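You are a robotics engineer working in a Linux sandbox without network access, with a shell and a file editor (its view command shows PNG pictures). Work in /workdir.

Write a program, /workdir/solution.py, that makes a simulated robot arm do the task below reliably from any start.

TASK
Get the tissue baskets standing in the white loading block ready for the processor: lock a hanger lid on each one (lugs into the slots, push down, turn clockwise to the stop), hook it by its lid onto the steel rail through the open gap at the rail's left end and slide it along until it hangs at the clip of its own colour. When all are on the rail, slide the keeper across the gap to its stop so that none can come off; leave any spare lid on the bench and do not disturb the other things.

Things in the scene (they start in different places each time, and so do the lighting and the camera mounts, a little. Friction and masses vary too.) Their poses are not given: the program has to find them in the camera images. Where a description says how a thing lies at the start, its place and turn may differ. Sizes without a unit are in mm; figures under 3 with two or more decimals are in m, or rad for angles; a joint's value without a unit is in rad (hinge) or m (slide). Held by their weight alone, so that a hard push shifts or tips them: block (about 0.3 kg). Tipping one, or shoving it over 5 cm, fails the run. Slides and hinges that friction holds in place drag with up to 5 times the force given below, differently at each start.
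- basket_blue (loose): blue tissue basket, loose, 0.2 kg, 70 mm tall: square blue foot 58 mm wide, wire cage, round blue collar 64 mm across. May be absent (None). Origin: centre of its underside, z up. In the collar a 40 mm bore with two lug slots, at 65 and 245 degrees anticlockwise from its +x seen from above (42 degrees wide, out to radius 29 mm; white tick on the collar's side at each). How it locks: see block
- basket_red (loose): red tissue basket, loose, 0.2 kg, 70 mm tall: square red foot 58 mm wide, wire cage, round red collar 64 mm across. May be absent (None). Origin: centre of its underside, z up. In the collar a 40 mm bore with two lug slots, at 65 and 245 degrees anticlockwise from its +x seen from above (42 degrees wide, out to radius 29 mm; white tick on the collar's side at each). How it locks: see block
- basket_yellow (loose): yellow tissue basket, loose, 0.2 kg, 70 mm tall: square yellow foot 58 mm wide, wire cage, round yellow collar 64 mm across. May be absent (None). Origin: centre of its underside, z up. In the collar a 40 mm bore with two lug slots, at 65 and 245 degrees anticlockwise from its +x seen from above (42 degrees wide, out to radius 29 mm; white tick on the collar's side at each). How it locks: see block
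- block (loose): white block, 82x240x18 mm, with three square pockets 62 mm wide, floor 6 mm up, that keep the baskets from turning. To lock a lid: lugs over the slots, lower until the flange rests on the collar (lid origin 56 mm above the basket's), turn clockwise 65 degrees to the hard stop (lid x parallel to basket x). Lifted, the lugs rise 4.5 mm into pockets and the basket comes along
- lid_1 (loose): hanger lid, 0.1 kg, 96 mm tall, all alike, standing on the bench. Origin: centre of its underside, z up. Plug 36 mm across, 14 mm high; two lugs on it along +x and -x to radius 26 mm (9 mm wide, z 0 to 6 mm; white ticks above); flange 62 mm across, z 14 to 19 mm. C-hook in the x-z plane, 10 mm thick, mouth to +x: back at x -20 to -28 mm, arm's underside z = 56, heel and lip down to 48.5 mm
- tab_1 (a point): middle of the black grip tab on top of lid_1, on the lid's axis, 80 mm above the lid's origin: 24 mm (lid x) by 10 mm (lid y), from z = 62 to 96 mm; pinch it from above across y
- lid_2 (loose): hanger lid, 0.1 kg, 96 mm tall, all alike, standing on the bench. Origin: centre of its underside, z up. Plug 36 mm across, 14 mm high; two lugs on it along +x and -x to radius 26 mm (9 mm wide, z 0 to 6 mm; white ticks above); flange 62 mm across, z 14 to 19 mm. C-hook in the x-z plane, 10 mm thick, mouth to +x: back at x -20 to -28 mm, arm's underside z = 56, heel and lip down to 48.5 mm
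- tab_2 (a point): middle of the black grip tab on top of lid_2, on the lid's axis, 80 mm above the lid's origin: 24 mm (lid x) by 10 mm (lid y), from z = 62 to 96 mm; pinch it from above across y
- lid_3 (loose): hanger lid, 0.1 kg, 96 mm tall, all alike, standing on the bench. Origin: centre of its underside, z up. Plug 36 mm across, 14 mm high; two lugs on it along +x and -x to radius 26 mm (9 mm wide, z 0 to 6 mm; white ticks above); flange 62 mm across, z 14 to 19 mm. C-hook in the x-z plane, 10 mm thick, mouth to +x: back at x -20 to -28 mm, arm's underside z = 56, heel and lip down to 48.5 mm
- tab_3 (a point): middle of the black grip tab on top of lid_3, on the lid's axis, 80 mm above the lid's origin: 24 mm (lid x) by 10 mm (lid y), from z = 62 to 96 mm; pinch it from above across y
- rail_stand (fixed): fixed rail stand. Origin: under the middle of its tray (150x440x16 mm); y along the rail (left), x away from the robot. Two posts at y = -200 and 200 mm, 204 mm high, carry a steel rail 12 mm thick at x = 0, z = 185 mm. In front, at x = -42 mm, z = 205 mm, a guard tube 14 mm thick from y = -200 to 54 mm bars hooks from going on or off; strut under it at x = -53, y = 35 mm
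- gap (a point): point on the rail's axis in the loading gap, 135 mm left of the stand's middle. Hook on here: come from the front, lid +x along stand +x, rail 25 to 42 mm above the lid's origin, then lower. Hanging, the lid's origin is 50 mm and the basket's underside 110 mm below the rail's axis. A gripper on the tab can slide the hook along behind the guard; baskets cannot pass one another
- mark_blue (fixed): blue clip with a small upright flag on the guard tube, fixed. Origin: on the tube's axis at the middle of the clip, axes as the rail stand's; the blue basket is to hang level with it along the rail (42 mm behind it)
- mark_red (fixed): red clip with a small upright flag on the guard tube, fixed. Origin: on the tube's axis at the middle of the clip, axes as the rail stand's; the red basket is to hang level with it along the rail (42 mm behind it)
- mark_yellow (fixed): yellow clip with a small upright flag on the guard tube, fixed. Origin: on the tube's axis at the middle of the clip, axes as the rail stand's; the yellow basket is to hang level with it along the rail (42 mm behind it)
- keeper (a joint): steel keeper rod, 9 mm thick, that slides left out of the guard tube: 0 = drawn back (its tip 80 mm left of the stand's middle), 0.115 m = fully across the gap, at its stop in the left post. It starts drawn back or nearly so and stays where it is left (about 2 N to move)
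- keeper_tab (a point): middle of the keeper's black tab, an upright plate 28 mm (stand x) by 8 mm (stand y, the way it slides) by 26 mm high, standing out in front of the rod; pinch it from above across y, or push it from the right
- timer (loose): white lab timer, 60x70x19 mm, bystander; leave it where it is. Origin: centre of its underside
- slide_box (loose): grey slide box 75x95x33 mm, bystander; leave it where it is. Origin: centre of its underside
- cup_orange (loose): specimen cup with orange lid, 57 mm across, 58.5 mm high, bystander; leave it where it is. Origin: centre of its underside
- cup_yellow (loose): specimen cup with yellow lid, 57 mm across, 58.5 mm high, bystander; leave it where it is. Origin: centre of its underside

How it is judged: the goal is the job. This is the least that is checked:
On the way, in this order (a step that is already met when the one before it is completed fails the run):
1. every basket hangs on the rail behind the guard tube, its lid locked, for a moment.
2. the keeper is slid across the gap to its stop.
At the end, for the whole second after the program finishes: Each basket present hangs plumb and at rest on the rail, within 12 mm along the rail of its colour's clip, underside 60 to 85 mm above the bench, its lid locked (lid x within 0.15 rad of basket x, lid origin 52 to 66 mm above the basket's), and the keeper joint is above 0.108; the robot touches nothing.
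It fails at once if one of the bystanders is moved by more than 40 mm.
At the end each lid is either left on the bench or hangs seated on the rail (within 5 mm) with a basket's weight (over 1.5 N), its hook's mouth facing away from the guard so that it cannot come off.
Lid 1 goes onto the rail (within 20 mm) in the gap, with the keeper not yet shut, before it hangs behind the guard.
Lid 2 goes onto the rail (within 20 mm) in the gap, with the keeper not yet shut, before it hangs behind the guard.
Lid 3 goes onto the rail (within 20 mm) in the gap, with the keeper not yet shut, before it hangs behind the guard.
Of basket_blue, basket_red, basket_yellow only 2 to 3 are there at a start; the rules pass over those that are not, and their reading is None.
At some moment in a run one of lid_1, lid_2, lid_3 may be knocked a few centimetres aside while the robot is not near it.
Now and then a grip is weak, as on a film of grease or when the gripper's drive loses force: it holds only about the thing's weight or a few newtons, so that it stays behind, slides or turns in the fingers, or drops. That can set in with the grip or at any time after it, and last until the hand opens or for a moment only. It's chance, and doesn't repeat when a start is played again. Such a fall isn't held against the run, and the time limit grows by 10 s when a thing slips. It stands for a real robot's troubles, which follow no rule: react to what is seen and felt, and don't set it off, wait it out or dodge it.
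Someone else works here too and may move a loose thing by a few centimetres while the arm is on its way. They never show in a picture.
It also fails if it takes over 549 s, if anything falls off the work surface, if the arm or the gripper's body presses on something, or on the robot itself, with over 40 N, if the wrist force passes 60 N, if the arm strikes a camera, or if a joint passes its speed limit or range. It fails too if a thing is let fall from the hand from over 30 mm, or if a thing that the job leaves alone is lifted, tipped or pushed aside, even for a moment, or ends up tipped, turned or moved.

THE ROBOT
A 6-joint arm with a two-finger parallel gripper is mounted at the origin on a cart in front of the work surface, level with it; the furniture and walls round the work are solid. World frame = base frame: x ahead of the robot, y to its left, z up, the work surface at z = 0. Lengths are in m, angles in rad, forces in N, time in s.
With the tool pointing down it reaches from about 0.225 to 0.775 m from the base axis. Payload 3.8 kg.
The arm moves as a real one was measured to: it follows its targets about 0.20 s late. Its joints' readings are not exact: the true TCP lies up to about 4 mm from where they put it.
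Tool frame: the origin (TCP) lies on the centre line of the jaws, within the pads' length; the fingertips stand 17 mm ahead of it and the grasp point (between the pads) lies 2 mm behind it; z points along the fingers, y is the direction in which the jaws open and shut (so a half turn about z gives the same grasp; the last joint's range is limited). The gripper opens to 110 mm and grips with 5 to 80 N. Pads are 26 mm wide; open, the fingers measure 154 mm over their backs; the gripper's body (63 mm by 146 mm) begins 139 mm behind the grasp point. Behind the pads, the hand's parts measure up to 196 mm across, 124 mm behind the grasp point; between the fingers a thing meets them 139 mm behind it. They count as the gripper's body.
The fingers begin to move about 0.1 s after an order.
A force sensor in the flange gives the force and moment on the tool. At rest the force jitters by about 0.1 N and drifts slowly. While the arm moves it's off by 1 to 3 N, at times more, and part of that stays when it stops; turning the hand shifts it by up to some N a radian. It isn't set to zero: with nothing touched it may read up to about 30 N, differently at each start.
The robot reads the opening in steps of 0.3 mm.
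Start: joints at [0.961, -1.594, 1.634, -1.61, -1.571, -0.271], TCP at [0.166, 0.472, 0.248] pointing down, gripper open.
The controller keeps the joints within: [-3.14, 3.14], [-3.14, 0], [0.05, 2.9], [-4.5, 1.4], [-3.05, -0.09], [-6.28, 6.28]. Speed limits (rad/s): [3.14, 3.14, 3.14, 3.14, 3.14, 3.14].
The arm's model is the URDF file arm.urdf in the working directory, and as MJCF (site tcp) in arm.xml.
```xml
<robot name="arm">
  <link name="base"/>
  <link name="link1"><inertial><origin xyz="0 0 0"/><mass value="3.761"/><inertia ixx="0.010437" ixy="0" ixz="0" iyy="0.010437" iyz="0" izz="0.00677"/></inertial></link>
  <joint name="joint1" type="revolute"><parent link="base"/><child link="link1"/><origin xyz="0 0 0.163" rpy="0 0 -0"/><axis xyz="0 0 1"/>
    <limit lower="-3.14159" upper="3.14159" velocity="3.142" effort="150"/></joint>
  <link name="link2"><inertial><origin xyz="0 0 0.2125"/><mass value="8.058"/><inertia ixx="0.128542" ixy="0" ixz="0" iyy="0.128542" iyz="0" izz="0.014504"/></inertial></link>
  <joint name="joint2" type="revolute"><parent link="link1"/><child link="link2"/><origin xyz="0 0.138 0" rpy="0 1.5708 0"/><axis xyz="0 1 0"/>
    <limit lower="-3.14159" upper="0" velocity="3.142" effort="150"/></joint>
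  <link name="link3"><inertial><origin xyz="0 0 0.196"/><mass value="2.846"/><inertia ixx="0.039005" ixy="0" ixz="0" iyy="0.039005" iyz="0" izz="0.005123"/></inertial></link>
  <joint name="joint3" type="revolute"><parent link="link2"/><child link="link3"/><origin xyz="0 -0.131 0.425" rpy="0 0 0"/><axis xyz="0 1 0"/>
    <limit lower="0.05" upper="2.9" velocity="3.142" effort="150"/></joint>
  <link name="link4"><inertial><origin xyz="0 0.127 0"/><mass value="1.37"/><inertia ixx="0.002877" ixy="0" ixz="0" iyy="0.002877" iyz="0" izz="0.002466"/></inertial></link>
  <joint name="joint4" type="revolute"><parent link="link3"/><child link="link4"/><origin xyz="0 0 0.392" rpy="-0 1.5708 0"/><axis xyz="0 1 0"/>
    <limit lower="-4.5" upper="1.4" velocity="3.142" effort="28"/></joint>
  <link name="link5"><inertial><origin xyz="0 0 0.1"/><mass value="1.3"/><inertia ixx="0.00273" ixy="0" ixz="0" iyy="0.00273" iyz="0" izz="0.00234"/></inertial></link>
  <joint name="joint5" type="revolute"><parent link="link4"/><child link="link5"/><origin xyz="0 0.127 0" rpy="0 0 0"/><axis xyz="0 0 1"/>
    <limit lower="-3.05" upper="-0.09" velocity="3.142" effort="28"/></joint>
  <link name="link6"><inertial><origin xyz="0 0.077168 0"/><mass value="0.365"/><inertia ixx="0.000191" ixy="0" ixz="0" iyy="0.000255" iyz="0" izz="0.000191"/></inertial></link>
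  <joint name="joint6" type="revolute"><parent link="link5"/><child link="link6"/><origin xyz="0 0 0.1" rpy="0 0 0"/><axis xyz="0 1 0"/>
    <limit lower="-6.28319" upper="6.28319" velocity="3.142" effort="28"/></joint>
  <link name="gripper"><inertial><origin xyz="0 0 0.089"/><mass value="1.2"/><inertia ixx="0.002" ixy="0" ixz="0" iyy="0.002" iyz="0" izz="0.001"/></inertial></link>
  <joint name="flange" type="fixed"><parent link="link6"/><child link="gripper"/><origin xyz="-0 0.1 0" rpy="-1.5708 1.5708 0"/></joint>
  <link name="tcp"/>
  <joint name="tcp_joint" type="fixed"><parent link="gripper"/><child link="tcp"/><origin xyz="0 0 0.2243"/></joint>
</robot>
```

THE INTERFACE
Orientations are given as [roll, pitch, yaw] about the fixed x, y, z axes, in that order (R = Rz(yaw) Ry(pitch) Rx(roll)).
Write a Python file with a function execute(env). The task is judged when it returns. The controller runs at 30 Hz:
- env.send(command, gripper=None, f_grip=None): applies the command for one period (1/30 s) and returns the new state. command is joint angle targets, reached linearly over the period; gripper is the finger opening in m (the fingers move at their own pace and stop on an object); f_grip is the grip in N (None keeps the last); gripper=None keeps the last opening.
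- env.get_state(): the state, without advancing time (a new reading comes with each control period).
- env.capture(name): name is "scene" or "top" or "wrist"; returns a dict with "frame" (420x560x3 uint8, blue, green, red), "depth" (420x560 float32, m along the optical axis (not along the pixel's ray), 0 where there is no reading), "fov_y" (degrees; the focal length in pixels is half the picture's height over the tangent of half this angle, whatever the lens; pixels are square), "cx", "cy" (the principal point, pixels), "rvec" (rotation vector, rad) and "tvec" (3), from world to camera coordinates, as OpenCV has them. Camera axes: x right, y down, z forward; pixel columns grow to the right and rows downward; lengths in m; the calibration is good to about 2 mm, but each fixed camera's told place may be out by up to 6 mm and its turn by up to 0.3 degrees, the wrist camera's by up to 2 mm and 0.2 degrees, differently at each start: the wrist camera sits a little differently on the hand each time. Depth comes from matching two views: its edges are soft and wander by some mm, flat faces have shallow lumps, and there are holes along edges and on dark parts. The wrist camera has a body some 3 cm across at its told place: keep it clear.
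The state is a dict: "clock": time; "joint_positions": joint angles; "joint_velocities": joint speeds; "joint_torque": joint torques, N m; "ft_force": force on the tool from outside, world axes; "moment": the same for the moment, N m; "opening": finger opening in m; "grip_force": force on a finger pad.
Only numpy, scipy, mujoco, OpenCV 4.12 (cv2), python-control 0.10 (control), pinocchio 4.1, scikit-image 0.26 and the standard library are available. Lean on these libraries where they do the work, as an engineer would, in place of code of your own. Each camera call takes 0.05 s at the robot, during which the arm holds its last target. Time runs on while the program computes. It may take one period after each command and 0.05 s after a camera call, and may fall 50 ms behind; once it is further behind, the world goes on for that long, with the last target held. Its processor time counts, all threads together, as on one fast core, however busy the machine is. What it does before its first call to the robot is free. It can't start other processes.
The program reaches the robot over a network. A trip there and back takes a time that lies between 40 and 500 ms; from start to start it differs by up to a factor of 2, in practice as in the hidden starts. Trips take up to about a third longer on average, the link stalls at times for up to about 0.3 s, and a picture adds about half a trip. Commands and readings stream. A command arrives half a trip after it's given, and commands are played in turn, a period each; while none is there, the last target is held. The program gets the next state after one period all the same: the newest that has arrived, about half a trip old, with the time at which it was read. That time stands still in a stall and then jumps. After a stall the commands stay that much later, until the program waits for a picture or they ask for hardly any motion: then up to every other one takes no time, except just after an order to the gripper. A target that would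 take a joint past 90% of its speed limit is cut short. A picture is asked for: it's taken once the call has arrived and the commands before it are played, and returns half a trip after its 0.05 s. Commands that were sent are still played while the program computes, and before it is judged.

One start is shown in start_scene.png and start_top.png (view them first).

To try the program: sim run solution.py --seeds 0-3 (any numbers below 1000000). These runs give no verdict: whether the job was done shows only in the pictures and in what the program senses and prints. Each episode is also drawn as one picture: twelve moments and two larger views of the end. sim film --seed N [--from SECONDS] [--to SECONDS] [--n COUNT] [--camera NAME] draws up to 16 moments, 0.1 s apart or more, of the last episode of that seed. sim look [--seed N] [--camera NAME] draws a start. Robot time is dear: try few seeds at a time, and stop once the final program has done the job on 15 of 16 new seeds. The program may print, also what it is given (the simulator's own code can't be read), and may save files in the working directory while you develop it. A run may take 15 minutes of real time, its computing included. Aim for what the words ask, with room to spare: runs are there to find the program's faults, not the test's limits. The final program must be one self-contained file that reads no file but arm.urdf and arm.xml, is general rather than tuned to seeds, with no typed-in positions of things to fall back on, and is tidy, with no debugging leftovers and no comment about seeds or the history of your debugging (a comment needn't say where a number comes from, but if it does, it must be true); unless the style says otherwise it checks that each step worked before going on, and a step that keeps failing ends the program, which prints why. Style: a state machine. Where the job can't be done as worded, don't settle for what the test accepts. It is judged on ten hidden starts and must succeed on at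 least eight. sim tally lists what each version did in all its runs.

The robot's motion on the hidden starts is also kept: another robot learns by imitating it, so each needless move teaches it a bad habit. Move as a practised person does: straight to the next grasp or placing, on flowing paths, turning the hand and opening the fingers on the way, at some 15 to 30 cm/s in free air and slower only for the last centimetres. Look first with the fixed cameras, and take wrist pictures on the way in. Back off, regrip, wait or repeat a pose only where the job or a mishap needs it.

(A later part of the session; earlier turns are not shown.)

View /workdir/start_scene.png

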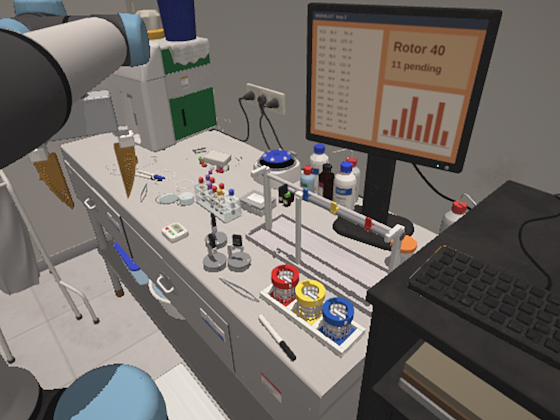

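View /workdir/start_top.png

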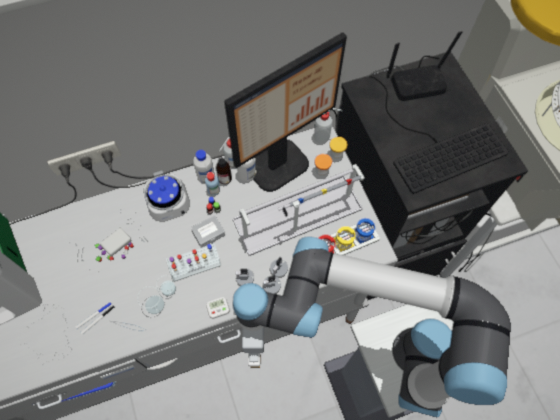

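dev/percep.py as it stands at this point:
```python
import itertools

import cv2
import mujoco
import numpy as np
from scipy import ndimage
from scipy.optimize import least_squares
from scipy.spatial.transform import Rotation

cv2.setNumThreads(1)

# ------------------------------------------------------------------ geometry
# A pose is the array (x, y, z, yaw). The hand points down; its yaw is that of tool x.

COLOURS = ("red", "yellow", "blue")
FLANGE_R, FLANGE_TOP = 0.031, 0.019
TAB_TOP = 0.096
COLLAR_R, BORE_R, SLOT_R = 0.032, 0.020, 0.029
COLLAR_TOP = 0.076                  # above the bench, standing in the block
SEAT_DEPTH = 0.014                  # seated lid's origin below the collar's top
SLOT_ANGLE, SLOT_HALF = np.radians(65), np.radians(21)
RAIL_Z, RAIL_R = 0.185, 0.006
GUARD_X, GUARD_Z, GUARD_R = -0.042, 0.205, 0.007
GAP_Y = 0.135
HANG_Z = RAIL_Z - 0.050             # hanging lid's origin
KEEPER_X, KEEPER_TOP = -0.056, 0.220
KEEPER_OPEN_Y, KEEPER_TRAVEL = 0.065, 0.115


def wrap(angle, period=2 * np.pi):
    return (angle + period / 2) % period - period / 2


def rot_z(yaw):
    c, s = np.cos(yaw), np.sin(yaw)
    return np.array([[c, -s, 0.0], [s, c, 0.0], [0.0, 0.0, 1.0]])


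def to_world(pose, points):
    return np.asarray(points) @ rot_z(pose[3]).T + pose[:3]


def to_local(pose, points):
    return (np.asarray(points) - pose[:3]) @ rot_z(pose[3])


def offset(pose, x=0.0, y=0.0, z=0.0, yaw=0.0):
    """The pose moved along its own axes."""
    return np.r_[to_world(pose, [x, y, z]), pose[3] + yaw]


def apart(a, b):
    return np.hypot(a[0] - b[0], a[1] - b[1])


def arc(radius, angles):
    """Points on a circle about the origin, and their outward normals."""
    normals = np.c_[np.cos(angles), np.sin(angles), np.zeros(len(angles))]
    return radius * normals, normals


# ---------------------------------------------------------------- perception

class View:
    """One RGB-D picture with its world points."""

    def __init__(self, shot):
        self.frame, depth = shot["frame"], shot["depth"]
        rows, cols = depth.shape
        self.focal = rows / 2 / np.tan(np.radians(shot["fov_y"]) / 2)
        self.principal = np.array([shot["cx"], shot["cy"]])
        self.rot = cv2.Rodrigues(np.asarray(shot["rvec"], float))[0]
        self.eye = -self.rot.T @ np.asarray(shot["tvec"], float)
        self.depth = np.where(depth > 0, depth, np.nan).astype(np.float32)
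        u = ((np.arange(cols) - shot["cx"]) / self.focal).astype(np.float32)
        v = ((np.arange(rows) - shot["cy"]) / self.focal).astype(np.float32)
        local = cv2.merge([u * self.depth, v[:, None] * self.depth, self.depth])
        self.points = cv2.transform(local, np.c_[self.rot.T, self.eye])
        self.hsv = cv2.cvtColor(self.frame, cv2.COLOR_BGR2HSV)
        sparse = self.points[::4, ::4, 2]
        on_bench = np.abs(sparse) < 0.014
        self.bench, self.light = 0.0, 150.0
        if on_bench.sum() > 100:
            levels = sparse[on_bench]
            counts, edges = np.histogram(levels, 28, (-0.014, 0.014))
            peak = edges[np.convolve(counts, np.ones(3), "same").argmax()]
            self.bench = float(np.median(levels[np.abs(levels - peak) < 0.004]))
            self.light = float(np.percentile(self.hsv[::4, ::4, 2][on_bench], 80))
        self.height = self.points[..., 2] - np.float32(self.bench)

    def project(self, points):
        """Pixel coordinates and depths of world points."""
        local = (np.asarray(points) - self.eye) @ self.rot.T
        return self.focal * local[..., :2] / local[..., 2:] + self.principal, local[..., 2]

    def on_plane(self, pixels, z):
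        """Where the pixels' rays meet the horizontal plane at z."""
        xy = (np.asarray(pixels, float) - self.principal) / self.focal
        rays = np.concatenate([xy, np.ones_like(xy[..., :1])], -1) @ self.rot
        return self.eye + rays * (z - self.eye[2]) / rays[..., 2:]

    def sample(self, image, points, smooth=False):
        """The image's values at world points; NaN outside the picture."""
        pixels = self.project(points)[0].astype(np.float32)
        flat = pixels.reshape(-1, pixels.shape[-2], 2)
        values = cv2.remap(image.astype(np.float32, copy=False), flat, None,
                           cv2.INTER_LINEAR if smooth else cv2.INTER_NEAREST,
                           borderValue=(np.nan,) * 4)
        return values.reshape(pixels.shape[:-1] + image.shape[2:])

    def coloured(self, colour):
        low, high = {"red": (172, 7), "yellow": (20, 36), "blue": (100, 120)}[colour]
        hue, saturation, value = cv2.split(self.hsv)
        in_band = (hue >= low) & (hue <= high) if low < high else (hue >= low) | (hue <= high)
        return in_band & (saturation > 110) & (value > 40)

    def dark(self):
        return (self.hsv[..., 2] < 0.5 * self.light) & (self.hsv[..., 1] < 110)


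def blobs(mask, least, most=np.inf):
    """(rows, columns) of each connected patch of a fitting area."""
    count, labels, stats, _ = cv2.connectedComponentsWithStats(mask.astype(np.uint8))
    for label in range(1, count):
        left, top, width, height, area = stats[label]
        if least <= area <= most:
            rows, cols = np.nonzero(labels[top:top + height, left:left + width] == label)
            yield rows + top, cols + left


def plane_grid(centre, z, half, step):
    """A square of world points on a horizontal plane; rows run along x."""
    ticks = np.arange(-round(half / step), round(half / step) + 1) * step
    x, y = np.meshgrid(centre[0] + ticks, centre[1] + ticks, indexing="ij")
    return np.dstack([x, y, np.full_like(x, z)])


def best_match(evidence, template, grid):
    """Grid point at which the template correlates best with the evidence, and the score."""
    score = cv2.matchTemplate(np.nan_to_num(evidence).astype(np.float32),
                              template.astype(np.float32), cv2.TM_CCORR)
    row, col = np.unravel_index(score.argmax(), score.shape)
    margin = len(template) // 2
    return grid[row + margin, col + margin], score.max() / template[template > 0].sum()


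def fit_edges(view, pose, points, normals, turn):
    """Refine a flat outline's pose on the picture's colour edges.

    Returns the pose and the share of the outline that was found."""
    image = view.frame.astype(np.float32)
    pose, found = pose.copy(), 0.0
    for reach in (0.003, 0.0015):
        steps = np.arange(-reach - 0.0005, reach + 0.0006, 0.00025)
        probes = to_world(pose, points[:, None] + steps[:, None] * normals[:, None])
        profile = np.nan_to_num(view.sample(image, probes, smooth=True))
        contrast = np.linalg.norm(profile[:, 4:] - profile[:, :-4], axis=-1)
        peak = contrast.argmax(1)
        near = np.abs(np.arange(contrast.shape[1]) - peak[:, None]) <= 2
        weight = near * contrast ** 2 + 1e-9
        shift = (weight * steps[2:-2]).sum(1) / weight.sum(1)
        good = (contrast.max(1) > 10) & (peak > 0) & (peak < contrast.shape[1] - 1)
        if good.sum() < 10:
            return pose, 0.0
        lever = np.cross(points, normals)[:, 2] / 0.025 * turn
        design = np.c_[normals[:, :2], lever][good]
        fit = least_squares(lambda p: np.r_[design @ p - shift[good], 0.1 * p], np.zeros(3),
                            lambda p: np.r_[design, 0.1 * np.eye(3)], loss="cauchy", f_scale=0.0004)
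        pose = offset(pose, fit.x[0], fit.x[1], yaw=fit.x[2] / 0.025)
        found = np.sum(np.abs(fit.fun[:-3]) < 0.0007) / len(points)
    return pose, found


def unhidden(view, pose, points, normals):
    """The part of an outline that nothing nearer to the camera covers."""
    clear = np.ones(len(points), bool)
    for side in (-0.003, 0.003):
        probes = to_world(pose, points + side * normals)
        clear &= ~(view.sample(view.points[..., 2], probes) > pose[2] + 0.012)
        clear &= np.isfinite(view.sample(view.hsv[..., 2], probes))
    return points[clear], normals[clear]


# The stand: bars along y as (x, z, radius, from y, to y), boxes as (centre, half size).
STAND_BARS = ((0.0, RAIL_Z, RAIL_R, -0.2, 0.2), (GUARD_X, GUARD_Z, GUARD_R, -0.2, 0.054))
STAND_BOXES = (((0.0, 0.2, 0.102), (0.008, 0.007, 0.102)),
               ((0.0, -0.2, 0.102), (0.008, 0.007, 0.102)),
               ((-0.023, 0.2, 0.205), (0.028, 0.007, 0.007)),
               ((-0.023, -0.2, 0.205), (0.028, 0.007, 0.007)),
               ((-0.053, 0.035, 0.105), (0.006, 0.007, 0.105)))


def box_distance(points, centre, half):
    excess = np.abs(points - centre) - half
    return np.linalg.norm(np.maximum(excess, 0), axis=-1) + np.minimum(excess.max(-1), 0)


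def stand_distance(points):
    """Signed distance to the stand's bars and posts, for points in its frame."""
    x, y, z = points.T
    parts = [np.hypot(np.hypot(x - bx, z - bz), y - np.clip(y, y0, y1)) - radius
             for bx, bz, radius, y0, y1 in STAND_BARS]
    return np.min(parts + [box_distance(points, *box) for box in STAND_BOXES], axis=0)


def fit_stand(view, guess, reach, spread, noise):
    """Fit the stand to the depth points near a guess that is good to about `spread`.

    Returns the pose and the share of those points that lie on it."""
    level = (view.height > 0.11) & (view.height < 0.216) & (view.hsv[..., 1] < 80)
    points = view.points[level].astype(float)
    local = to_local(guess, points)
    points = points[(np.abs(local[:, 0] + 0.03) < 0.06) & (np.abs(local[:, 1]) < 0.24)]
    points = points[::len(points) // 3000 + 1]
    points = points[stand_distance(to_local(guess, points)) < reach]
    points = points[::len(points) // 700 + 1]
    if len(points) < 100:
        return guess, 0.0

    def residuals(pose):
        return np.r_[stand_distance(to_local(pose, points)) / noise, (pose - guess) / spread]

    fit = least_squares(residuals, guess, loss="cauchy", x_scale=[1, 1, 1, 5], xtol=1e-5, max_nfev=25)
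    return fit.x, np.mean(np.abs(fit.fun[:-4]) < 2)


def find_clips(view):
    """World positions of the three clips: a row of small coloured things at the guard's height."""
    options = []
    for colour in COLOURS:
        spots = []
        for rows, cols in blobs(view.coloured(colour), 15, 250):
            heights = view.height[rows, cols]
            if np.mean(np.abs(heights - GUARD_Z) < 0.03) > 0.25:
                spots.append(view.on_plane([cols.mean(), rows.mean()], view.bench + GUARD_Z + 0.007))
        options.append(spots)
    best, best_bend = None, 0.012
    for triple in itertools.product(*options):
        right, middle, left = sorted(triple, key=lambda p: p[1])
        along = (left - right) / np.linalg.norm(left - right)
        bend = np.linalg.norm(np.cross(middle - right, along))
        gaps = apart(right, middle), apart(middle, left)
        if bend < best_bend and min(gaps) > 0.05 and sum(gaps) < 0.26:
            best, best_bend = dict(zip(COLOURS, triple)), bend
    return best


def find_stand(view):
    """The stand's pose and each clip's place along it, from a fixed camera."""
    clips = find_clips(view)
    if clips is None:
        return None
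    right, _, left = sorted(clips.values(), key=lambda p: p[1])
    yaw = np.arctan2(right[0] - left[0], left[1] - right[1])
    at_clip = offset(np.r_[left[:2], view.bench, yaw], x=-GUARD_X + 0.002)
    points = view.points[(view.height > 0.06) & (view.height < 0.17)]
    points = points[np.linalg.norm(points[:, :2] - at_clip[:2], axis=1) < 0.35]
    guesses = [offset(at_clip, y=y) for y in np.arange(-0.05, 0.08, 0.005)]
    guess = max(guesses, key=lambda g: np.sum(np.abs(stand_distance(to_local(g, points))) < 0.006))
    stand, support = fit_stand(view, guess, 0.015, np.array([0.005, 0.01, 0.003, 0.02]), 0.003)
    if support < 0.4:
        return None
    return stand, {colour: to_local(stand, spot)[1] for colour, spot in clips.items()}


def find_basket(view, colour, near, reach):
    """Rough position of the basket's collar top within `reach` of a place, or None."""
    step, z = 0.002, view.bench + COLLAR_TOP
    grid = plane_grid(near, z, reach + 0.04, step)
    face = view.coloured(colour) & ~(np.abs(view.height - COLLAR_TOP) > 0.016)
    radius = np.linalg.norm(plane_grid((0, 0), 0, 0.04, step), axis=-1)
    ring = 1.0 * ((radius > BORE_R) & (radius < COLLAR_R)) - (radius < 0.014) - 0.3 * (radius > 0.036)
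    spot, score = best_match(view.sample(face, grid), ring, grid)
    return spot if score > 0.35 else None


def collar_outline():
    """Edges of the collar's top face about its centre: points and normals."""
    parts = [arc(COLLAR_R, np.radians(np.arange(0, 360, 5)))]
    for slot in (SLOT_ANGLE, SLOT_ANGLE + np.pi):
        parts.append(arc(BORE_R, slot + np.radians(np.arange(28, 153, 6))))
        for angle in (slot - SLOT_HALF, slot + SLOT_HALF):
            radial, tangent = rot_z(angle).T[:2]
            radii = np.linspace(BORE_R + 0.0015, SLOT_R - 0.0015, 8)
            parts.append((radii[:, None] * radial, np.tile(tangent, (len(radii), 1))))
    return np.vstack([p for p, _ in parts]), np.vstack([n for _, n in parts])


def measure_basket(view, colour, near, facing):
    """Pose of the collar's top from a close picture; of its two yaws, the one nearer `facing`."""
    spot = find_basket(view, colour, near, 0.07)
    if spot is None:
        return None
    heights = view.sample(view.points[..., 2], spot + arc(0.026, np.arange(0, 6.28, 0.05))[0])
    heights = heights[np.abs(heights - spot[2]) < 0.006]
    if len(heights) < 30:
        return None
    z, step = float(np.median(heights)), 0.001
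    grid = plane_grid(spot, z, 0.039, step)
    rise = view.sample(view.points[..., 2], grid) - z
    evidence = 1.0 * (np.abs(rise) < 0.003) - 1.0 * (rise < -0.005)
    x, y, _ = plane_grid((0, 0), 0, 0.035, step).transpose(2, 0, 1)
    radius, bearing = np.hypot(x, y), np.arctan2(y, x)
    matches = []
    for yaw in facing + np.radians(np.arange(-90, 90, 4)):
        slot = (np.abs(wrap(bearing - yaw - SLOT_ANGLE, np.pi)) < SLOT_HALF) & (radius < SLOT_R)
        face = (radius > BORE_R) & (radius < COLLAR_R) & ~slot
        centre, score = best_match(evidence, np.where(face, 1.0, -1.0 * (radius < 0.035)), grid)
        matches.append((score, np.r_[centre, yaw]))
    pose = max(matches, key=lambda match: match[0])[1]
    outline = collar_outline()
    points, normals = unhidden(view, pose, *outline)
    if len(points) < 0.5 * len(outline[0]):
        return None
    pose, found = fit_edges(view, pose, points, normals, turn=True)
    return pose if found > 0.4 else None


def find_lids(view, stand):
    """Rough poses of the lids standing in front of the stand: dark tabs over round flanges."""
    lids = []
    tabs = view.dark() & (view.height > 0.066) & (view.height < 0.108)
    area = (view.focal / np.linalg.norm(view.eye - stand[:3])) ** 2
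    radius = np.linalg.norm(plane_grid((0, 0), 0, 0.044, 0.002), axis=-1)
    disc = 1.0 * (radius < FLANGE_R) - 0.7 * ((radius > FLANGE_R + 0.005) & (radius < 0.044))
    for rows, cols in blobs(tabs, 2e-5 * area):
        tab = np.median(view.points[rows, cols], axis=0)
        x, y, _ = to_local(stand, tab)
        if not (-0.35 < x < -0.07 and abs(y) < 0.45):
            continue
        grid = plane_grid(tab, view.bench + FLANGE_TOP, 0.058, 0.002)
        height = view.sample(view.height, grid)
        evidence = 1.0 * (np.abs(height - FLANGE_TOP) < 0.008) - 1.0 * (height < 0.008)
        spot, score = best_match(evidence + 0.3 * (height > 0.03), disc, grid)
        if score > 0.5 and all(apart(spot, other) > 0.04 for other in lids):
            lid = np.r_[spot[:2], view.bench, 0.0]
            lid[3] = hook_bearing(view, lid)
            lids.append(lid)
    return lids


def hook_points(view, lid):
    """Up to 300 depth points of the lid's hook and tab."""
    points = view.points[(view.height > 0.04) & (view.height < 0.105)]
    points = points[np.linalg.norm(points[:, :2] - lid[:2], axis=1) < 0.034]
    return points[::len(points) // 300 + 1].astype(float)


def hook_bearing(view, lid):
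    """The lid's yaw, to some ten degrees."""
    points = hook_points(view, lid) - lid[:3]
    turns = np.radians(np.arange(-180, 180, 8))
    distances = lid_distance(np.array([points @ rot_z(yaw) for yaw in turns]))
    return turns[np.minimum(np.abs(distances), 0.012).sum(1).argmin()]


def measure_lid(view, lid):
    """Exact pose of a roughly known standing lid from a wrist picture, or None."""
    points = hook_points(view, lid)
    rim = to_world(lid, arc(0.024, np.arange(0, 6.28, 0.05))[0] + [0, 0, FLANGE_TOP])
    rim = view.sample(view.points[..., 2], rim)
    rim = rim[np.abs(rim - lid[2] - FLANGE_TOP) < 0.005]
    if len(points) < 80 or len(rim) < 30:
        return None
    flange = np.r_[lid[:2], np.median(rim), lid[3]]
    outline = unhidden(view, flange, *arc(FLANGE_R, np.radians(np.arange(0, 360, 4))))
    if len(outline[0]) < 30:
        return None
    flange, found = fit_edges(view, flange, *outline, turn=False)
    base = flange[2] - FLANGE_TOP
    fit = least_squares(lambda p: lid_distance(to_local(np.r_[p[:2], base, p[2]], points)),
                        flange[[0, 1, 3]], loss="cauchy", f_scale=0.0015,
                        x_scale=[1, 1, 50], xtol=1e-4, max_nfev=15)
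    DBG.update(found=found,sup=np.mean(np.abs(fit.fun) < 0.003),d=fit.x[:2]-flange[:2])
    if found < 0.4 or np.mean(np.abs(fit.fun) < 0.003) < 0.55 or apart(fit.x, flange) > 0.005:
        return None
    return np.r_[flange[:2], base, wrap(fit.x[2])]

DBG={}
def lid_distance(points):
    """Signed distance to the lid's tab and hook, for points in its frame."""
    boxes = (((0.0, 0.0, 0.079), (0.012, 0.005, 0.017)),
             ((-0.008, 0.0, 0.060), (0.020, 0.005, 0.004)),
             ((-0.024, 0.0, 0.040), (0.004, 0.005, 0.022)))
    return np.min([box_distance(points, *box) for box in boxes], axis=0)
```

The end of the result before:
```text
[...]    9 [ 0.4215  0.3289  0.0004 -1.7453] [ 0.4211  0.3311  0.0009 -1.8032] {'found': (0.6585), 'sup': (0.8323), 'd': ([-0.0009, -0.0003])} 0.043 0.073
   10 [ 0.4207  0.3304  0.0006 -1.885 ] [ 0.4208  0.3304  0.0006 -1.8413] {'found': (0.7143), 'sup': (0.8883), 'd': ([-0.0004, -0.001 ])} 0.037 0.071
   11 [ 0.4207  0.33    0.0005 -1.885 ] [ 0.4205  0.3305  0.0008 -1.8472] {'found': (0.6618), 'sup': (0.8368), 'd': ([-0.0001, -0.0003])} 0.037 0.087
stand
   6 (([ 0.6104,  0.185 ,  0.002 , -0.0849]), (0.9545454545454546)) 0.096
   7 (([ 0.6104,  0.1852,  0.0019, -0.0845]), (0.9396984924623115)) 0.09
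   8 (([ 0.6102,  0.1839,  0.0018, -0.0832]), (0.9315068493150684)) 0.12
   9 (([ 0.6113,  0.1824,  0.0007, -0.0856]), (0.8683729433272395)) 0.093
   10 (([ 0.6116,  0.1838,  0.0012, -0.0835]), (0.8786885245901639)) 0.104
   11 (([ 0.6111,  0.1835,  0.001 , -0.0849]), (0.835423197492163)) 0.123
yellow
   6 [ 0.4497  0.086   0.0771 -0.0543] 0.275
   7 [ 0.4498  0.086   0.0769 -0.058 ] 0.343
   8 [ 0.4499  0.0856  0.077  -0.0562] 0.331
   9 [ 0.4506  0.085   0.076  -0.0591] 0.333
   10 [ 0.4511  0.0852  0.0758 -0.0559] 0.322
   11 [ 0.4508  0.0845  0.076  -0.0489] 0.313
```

```bash
cd /workdir/dev; python - <<'E'
s=open('percep.py').read()
s=s.replace("    DBG.update(found=found,sup=np.mean(np.abs(fit.fun) < 0.003),d=fit.x[:2]-flange[:2])\n","").replace("\nDBG={}\n","\n\n")
a=s.index("    z, step = float(np.median(heights)), 0.001");b=s.index("    outline = collar_outline()")
s=s[:a]+'''    z = float(np.median(heights))
    grid = plane_grid(spot, z, 0.039, 0.001)
    face = np.abs(view.points[..., 2] - z) < 0.003
    radius = np.linalg.norm(plane_grid((0, 0), 0, 0.035, 0.001), axis=-1)
    ring = np.where((radius > BORE_R) & (radius < COLLAR_R), 1.0, -1.0 * (radius < 0.035))
    centre, _ = best_match(view.sample(face, grid) - 0.5, ring, grid)
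    bearings = np.radians(np.arange(0, 360, 3))
    band = centre + np.array([arc(r, bearings)[0] for r in (0.023, 0.0245, 0.026)])
    sunk = (view.sample(view.points[..., 2], band) < z - 0.003).mean(0)
    slot = np.angle(np.sum(sunk * np.exp(2j * bearings))) / 2
    pose = np.r_[centre, facing + wrap(slot - SLOT_ANGLE - facing, np.pi)]
'''+s[b:]
s=s.replace('''    for rows, cols in blobs(tabs, 2e-5 * area):
''','''    painted = view.hsv[..., 1] > 110
    for rows, cols in blobs(tabs, 2e-5 * area):
''').replace('''        if score > 0.5 and all(''','''        grey = np.nanmean(view.sample(painted, plane_grid(spot, spot[2], 0.02, 0.004))) < 0.25
        if score > 0.5 and grey and all(''')
open('percep.py','w').write(s)
E
cat > motion.py <<'E'


# -------------------------------------------------------------------- motion
# A hand pose is (x, y, z, yaw, lean) of the TCP; it leans about the jaws' axis.

PERIOD = 1 / 30
FAST, BRISK, SLOW = 0.28, 0.15, 0.04        # m/s
ACCELERATION = 0.8
METRIC = np.array([1.0, 1.0, 1.0, 0.14, 0.2])   # metres of path that a unit of each coordinate counts for


def hand_rotation(hand):
    c, s = np.cos(hand[4]), np.sin(hand[4])
    return rot_z(hand[3]) @ np.array([[c, 0.0, -s], [0.0, -1.0, 0.0], [-s, 0.0, -c]])


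def trajectory(start, legs):
    """One hand pose per period through legs of (pose, speed, corner radius), from rest to rest."""
    knots = [start * METRIC] + [leg[0] * METRIC for leg in legs]
    path, limits = [knots[0]], [0.0]

    def add(points, speed):
        path.extend(points)
        limits.extend(np.broadcast_to(speed, len(points)))

    def line(end, speed):
        add(np.linspace(path[-1], end, int(np.linalg.norm(end - path[-1]) / 0.001) + 3)[1:], speed)

    for i, (_, speed, radius) in enumerate(legs, 1):
        if i == len(legs):
            line(knots[i], speed)
            break
        back, ahead = path[-1] - knots[i], knots[i + 1] - knots[i]
        lengths = np.linalg.norm(back) + 1e-9, np.linalg.norm(ahead) + 1e-9
        enter = knots[i] + back * min(radius / lengths[0], 1.0)
        leave = knots[i] + ahead * min(radius / lengths[1], 0.5)
        line(enter, speed)
        t = np.linspace(0, 1, 30)[1:, None]
        add((1 - t) ** 2 * enter + 2 * t * (1 - t) * knots[i] + t ** 2 * leave,
            speed + (legs[i][1] - speed) * t[:, 0])
    path, limits = np.array(path), np.array(limits)
    keep = np.r_[True, np.linalg.norm(np.diff(path, axis=0), axis=1) > 1e-7]
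    path, limits = path[keep], limits[keep]
    if len(path) < 3:
        return np.array([legs[-1][0]])
    steps = np.diff(path, axis=0)
    ds = np.linalg.norm(steps, axis=1)
    curvature = np.linalg.norm(np.diff(steps / ds[:, None], axis=0), axis=1) / ((ds[1:] + ds[:-1]) / 2)
    limits[1:-1] = np.minimum(limits[1:-1], np.sqrt(1.5 * ACCELERATION / (curvature + 1e-6)))
    limits[-1] = 0.0
    gain = 2 * ACCELERATION * np.r_[0, np.cumsum(ds)]
    rising = np.minimum.accumulate(limits ** 2 - gain) + gain
    falling = np.minimum.accumulate((limits ** 2 + gain)[::-1])[::-1] - gain
    speeds = np.sqrt(np.maximum(np.minimum(rising, falling), 0))
    times = np.r_[0, np.cumsum(2 * ds / (speeds[1:] + speeds[:-1] + 1e-6))]
    ticks = np.arange(-1, int(times[-1] / PERIOD) + 4) * PERIOD
    poses = np.column_stack([np.interp(ticks, times, column) for column in path.T])
    return ndimage.uniform_filter1d(poses, 5, axis=0, mode="nearest") / METRIC


class Arm:
    """Cartesian motion, the gripper and the senses."""

    def __init__(self, env):
        self.env = env
        self.model = mujoco.MjModel.from_xml_path("arm.xml")
        self.data = mujoco.MjData(self.model)
        self.state = env.get_state()
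        self.joints = np.array(self.state["joint_positions"], float)
        self.hand = self.hand_at(self.joints)
        self.opening, self.squeeze = None, None

    def forward(self, joints):
        self.data.qpos[:] = joints
        mujoco.mj_kinematics(self.model, self.data)
        return self.data.site_xpos[0].copy(), self.data.site_xmat[0].reshape(3, 3).copy()

    def hand_at(self, joints):
        position, rot = self.forward(joints)
        nominal = joints[0] - joints[5] - np.pi
        yaw = nominal + wrap(np.arctan2(rot[0, 1], -rot[1, 1]) - nominal)
        return np.r_[position, yaw, np.arctan2(-rot[2, 0], -rot[2, 2])]

    def solve(self, hand):
        """Joint angles for a hand pose near the present target."""
        joints, goal, jacobian = self.joints.copy(), hand_rotation(hand), np.zeros((6, 6))
        for _ in range(6):
            position, rot = self.forward(joints)
            error = np.r_[hand[:3] - position, cv2.Rodrigues(goal @ rot.T)[0][:, 0]]
            if np.abs(error).max() < 1e-5:
                break
            mujoco.mj_comPos(self.model, self.data)
            mujoco.mj_jacSite(self.model, self.data, jacobian[:3], jacobian[3:], 0)
            joints += np.linalg.solve(jacobian, error)
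        return joints

    def step(self, hand=None):
        if hand is not None:
            self.hand, self.joints = hand, self.solve(hand)
        self.state = self.env.send(self.joints, self.opening, self.squeeze)

    def move(self, *legs, stop=None):
        """Follow the legs; False if `stop` became true on the way."""
        for hand in trajectory(self.hand, legs):
            self.step(hand)
            if stop and stop():
                return False
        return True

    def wait(self, done, timeout):
        for _ in range(round(timeout / PERIOD)):
            if done():
                return True
            self.step()
        return done()

    def measured(self):
        return self.hand_at(self.state["joint_positions"])

    def arrived(self):
        return np.linalg.norm((self.measured() - self.hand) * METRIC) < 0.0005

    @property
    def force(self):
        return np.asarray(self.state["ft_force"])

    @property
    def moment(self):
        return np.asarray(self.state["moment"])

    def look(self, camera):
        view = View(self.env.capture(camera))
        self.state = self.env.get_state()
        return view
E
cat > job0.py <<'E'

def execute(env):
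    arm=Arm(env);scene=arm.look('scene');stand,clips=find_stand(scene);lids=find_lids(scene,stand)
    B={c:find_basket(scene,c,to_world(stand,[-.2,-.05,0]),.2) for c in COLOURS}
    order=sorted([c for c in B if B[c] is not None],key=clips.get)
    H=lambda p,z=0:np.r_[p[:2],p[2]+z,p[3],0]
    G=0.084
    def mark(s): print(round(arm.state['clock'],2),s,arm.force.round(1),arm.moment.round(3),round(arm.state['opening'],4),arm.state['grip_force'])
    c=order[0];lid=min(lids,key=lambda l:apart(l,arm.hand));lid[3]=1.1+wrap(lid[3]-1.1)
    arm.opening=0.04;arm.squeeze=15
    arm.move((H(lid,0.17),FAST,0));v=arm.look('wrist');l=min(find_lids(v,stand),key=lambda l:apart(l,lid));m=measure_lid(v,l);m[3]=lid[3]+wrap(m[3]-lid[3]);lid=m;print(lid)
    arm.opening=0.03
    arm.move((H(lid,0.125),BRISK,.02),(H(lid,G),.08,0));arm.opening=0;arm.wait(lambda:arm.state['grip_force']>10,2);mark('grip')
    b=np.r_[B[c],stand[3]+SLOT_ANGLE];look=offset(b,x=0.06)
    arm.move((H(lid,G+.11),FAST,.04),(H(look,G+.03),FAST,0));v=arm.look('wrist');b=measure_basket(v,c,B[c],stand[3]);print(b);mark('look')
    top=offset(b,yaw=SLOT_ANGLE)
    arm.move((H(top,G+.02),BRISK,.015),(H(top,G+.004),.06,.002),(H(top,G-SEAT_DEPTH+.002),.03,0));arm.wait(arm.arrived,2);mark('in')
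    f0=arm.force.copy()
    arm.move((H(top,G-SEAT_DEPTH-.002),.002,0),stop=lambda:arm.force[2]-f0[2]>8);arm.wait(arm.arrived,1);mark('pressed');print(arm.hand[2]-top[2]-G+SEAT_DEPTH)
    h=arm.hand.copy();h[3]=b[3]+.1;arm.move((h,.12,0));arm.wait(arm.arrived,1);mark('turned');m0=arm.moment.copy()
    h=h.copy();h[3]=b[3]-.14;arm.move((h,.012,0),stop=lambda:abs(arm.moment[2]-m0[2])>.25);arm.wait(arm.arrived,1);mark('stop');print(arm.hand[3]-b[3])
    arm.look('wrist');arm.squeeze=30
    S=lambda x,y,z:H(offset(stand,x,y,z),G)
    up=arm.hand+[0,0,.11,0,0]
    arm.move((up,BRISK,.02),(S(-.135,.1,.175),FAST,.04),(S(-.06,GAP_Y,.17),FAST,0));v=arm.look('wrist');mark('pre')
    stand,sup=fit_stand(v,stand,0.015,np.array([.01,.01,.01,.02]),0.0012);print(stand,sup)
    arm.move((S(-.035,GAP_Y,.151),.1,.01),(S(0,GAP_Y,.151),.06,0));arm.wait(arm.arrived,1);mark('over');f0=arm.force.copy()
    arm.move((S(0,GAP_Y,.14),.04,0.001),(S(0,GAP_Y,.133),.003,0),stop=lambda:arm.force[2]-f0[2]>5);arm.wait(arm.arrived,1);mark('seated');print(arm.hand[2]-stand[2]-G)
    arm.move((S(0,GAP_Y,.138),.03,0.002),(S(0,clips[c],.138),.1,0.002),(S(0,clips[c],.136),.03,0));arm.wait(arm.arrived,1);mark('clip')
    arm.look('wrist');arm.opening=.03;arm.wait(lambda:arm.state['opening']>.025,2);mark('open')
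    arm.move((S(0,clips[c],.2),BRISK,0));arm.look('wrist');arm.look('scene');arm.look('top')
    arm.move((S(0,0.05,.2),FAST,0));arm.look('wrist')
E
cat > rec.py <<'E'

_execute=execute
def execute(env):
    import pickle,os,traceback,time
    log={'caps':[],'log':[]}
    class W:
        def get_state(s): return env.get_state()
        def send(s,q,g=None,f=None):
            r=env.send(q,g,f);log['log'].append((np.array(q),g,f,r));return r
        def capture(s,n):
            r=env.capture(n);log['caps'].append((n,len(log['log']),r,env.get_state()));return r
    try: _execute(W())
    except Exception: traceback.print_exc(file=__import__('sys').stdout)
    n='data/run_%d_%d.pkl'%(int(time.time())%100000,os.getpid());print('saved',n);pickle.dump(log,open(n,'wb'))
E
cat percep.py motion.py job0.py rec.py > try.py; cd ..; sim run dev/try.py --seeds 0-2
```

```text
seed 0: ran (43.33 s, 0.12 s of it while the program computed)
  peaks (forces smoothed over 0.04 s; joint_speed as a share of its limit): {'wrist_N': 10.6, 'joint_speed': 0.65}
  printed:
    [3.71828755e-01 3.80790378e-01 2.35661989e-03 2.84225713e+00]
    7.09 grip [ 5.7 -2.  -1.2] [-0.292  0.087  0.063] 0.0089 15.002663433551788
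    [0.40783704 0.13981247 0.07764935 0.20632103]
    10.03 look [-0.7 -5.2 -9. ] [-0.275 -0.026  0.049] 0.0003 0.0
    12.25 in [ 1.3 -6.  -8.2] [-0.257 -0.109  0.052] 0.0003 0.0
    15.22 pressed [ 0.9 -6.2 -7.7] [-0.273 -0.127  0.035] 0.0003 0.0
    -0.001999999999999778
    17.63 turned [-3.7 -3.  -8.8] [-0.229  0.131  0.047] 0.0003 0.0
    21.41 stop [-4.5 -1.  -7.5] [-0.145  0.147  0.025] 0.0003 0.0
    -0.14
    25.32 pre [-4.6 -0.9 -8.6] [-0.116  0.18   0.038] 0.0003 0.0
    [ 0.61808253  0.14807107  0.00292154 -0.09802566] 0.86002886002886
    27.26 over [-4.2 -0.5 -8.9] [-0.105  0.152  0.032] 0.0003 0.0
    30.52 seated [-3.8 -1.  -8.1] [-0.111  0.161  0.031] 0.0003 0.0
    0.13300000000000006
    34.73 clip [-4.  -0.1 -8.2] [-0.116  0.158  0.039] 0.0003 0.0
    36.35 open [-4.2 -0.7 -8.2] [-0.108  0.163  0.04 ] 0.0256 0.0
    saved data/run_20597_1339.pkl
seed 1: ran (38.73 s, 0.12 s of it while the program computed)
  peaks (forces smoothed over 0.04 s; joint_speed as a share of its limit): {'wrist_N': 17.76, 'joint_speed': 0.65}
  printed:
    [0.34696379 0.43936558 0.00342434 2.8887382 ]
    6.07 grip [-4.2 -5.7 -2.9] [-0.251 -0.048  0.097] 0.0089 15.357013642787933
    [0.45699473 0.16821197 0.07899202 0.13632255]
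    8.76 look [-3.5  1.7 -3.1] [-0.068  0.015  0.076] 0.0089 14.995625764131546
    10.69 in [-3.9  1.1 -3. ] [-0.04   0.018  0.057] 0.0089 14.991829991340637
    13.51 pressed [-8.   1.1 16.1] [-0.131  1.308  0.071] 0.0089 15.027714371681213
    -0.0006679331334333276
    16.01 turned [-2.   1.7 11.6] [-0.032  0.505  0.153] 0.0089 15.038740038871765
    20.11 stop [-0.4  2.2 10.8] [0.279 0.406 0.309] 0.0092 15.001892477448564
    -0.14000000000000024
    23.09 pre [ 0.1  2.1 -5.5] [ 0.045 -0.043  0.022] 0.0078 29.997899447935765
    [0.61386389 0.18076959 0.00350832 0.07105955] 0.8282988871224165
    24.91 over [ 0.   1.5 -5.2] [0.011 0.004 0.025] 0.0078 29.997870735833203
    27.94 seated [-1.9  0.5  9.7] [-0.484  0.927  0.039] 0.0078 30.00040333830441
    0.13434532851358166
    31.85 clip [ 0.   2.7 -3.1] [0.127 0.04  0.041] 0.0078 29.997091282493784
    32.96 open [ 0.1  2.3 -2.3] [-0.019  0.019  0.033] 0.0269 0.0
    saved data/run_20575_1340.pkl
seed 2: ran (38.82 s, 0.11 s of it while the program computed)
  peaks (forces smoothed over 0.04 s; joint_speed as a share of its limit): {'wrist_N': 19.71, 'joint_speed': 0.65}; upsets: ['lid_1 was moved 19 mm at 2.3 s']
  printed:
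    [ 4.19020302e-01  3.28785350e-01  9.95601848e-04 -1.84382880e+00]
    4.35 grip [-0.7 -2.  -5.2] [-0.098  0.07   0.03 ] 0.0089 15.1812082529068
    [ 0.45027499  0.08562572  0.07707351 -0.05536651]
    7.45 look [-2.6 -0.2 -8.5] [ 0.049  0.057 -0.013] 0.0089 14.999138563871384
    9.43 in [-2.7 -0.5 -7.7] [ 0.041  0.053 -0.033] 0.0089 14.999169409275055
    12.46 pressed [-6.2 -1.2 12.1] [-0.063  1.525 -0.029] 0.0089 15.025863647460938
    -0.001127769910052338
    14.94 turned [-1.2 -0.   7.6] [ 0.027 -0.045  0.073] 0.0089 15.000303089618683
    18.97 stop [-2.8 -1.8  8. ] [-0.701  0.566  0.28 ] 0.0092 15.000810028213891
    -0.13999999999999987
    22.52 pre [ -1.2  -0.2 -10.6] [ 0.132 -0.104 -0.031] 0.0082 29.998720586299896
    [ 0.6117064   0.18374014  0.00167666 -0.08464927] 0.8445945945945946
    24.45 over [ -1.4  -0.1 -10.2] [ 0.103 -0.056 -0.028] 0.0082 29.998704493045807
    27.63 seated [-5.  -1.9  5.9] [-0.424  1.245 -0.01 ] 0.0082 30.009225319954567
    0.13385619932207982
    31.78 clip [ -1.4   0.5 -10.1] [ 0.062 -0.051 -0.004] 0.0082 29.99986320734024
    32.94 open [-1.2  0.2 -7.5] [ 0.08  -0.038 -0.014] 0.0256 0.0
    saved data/run_20583_1343.pkl
seed 0 drawn, picture: /workdir/pics/film_12_0.png
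seed 1 drawn, picture: /workdir/pics/film_12_1.png
seed 2 drawn, picture: /workdir/pics/film_12_2.png
3 run
```

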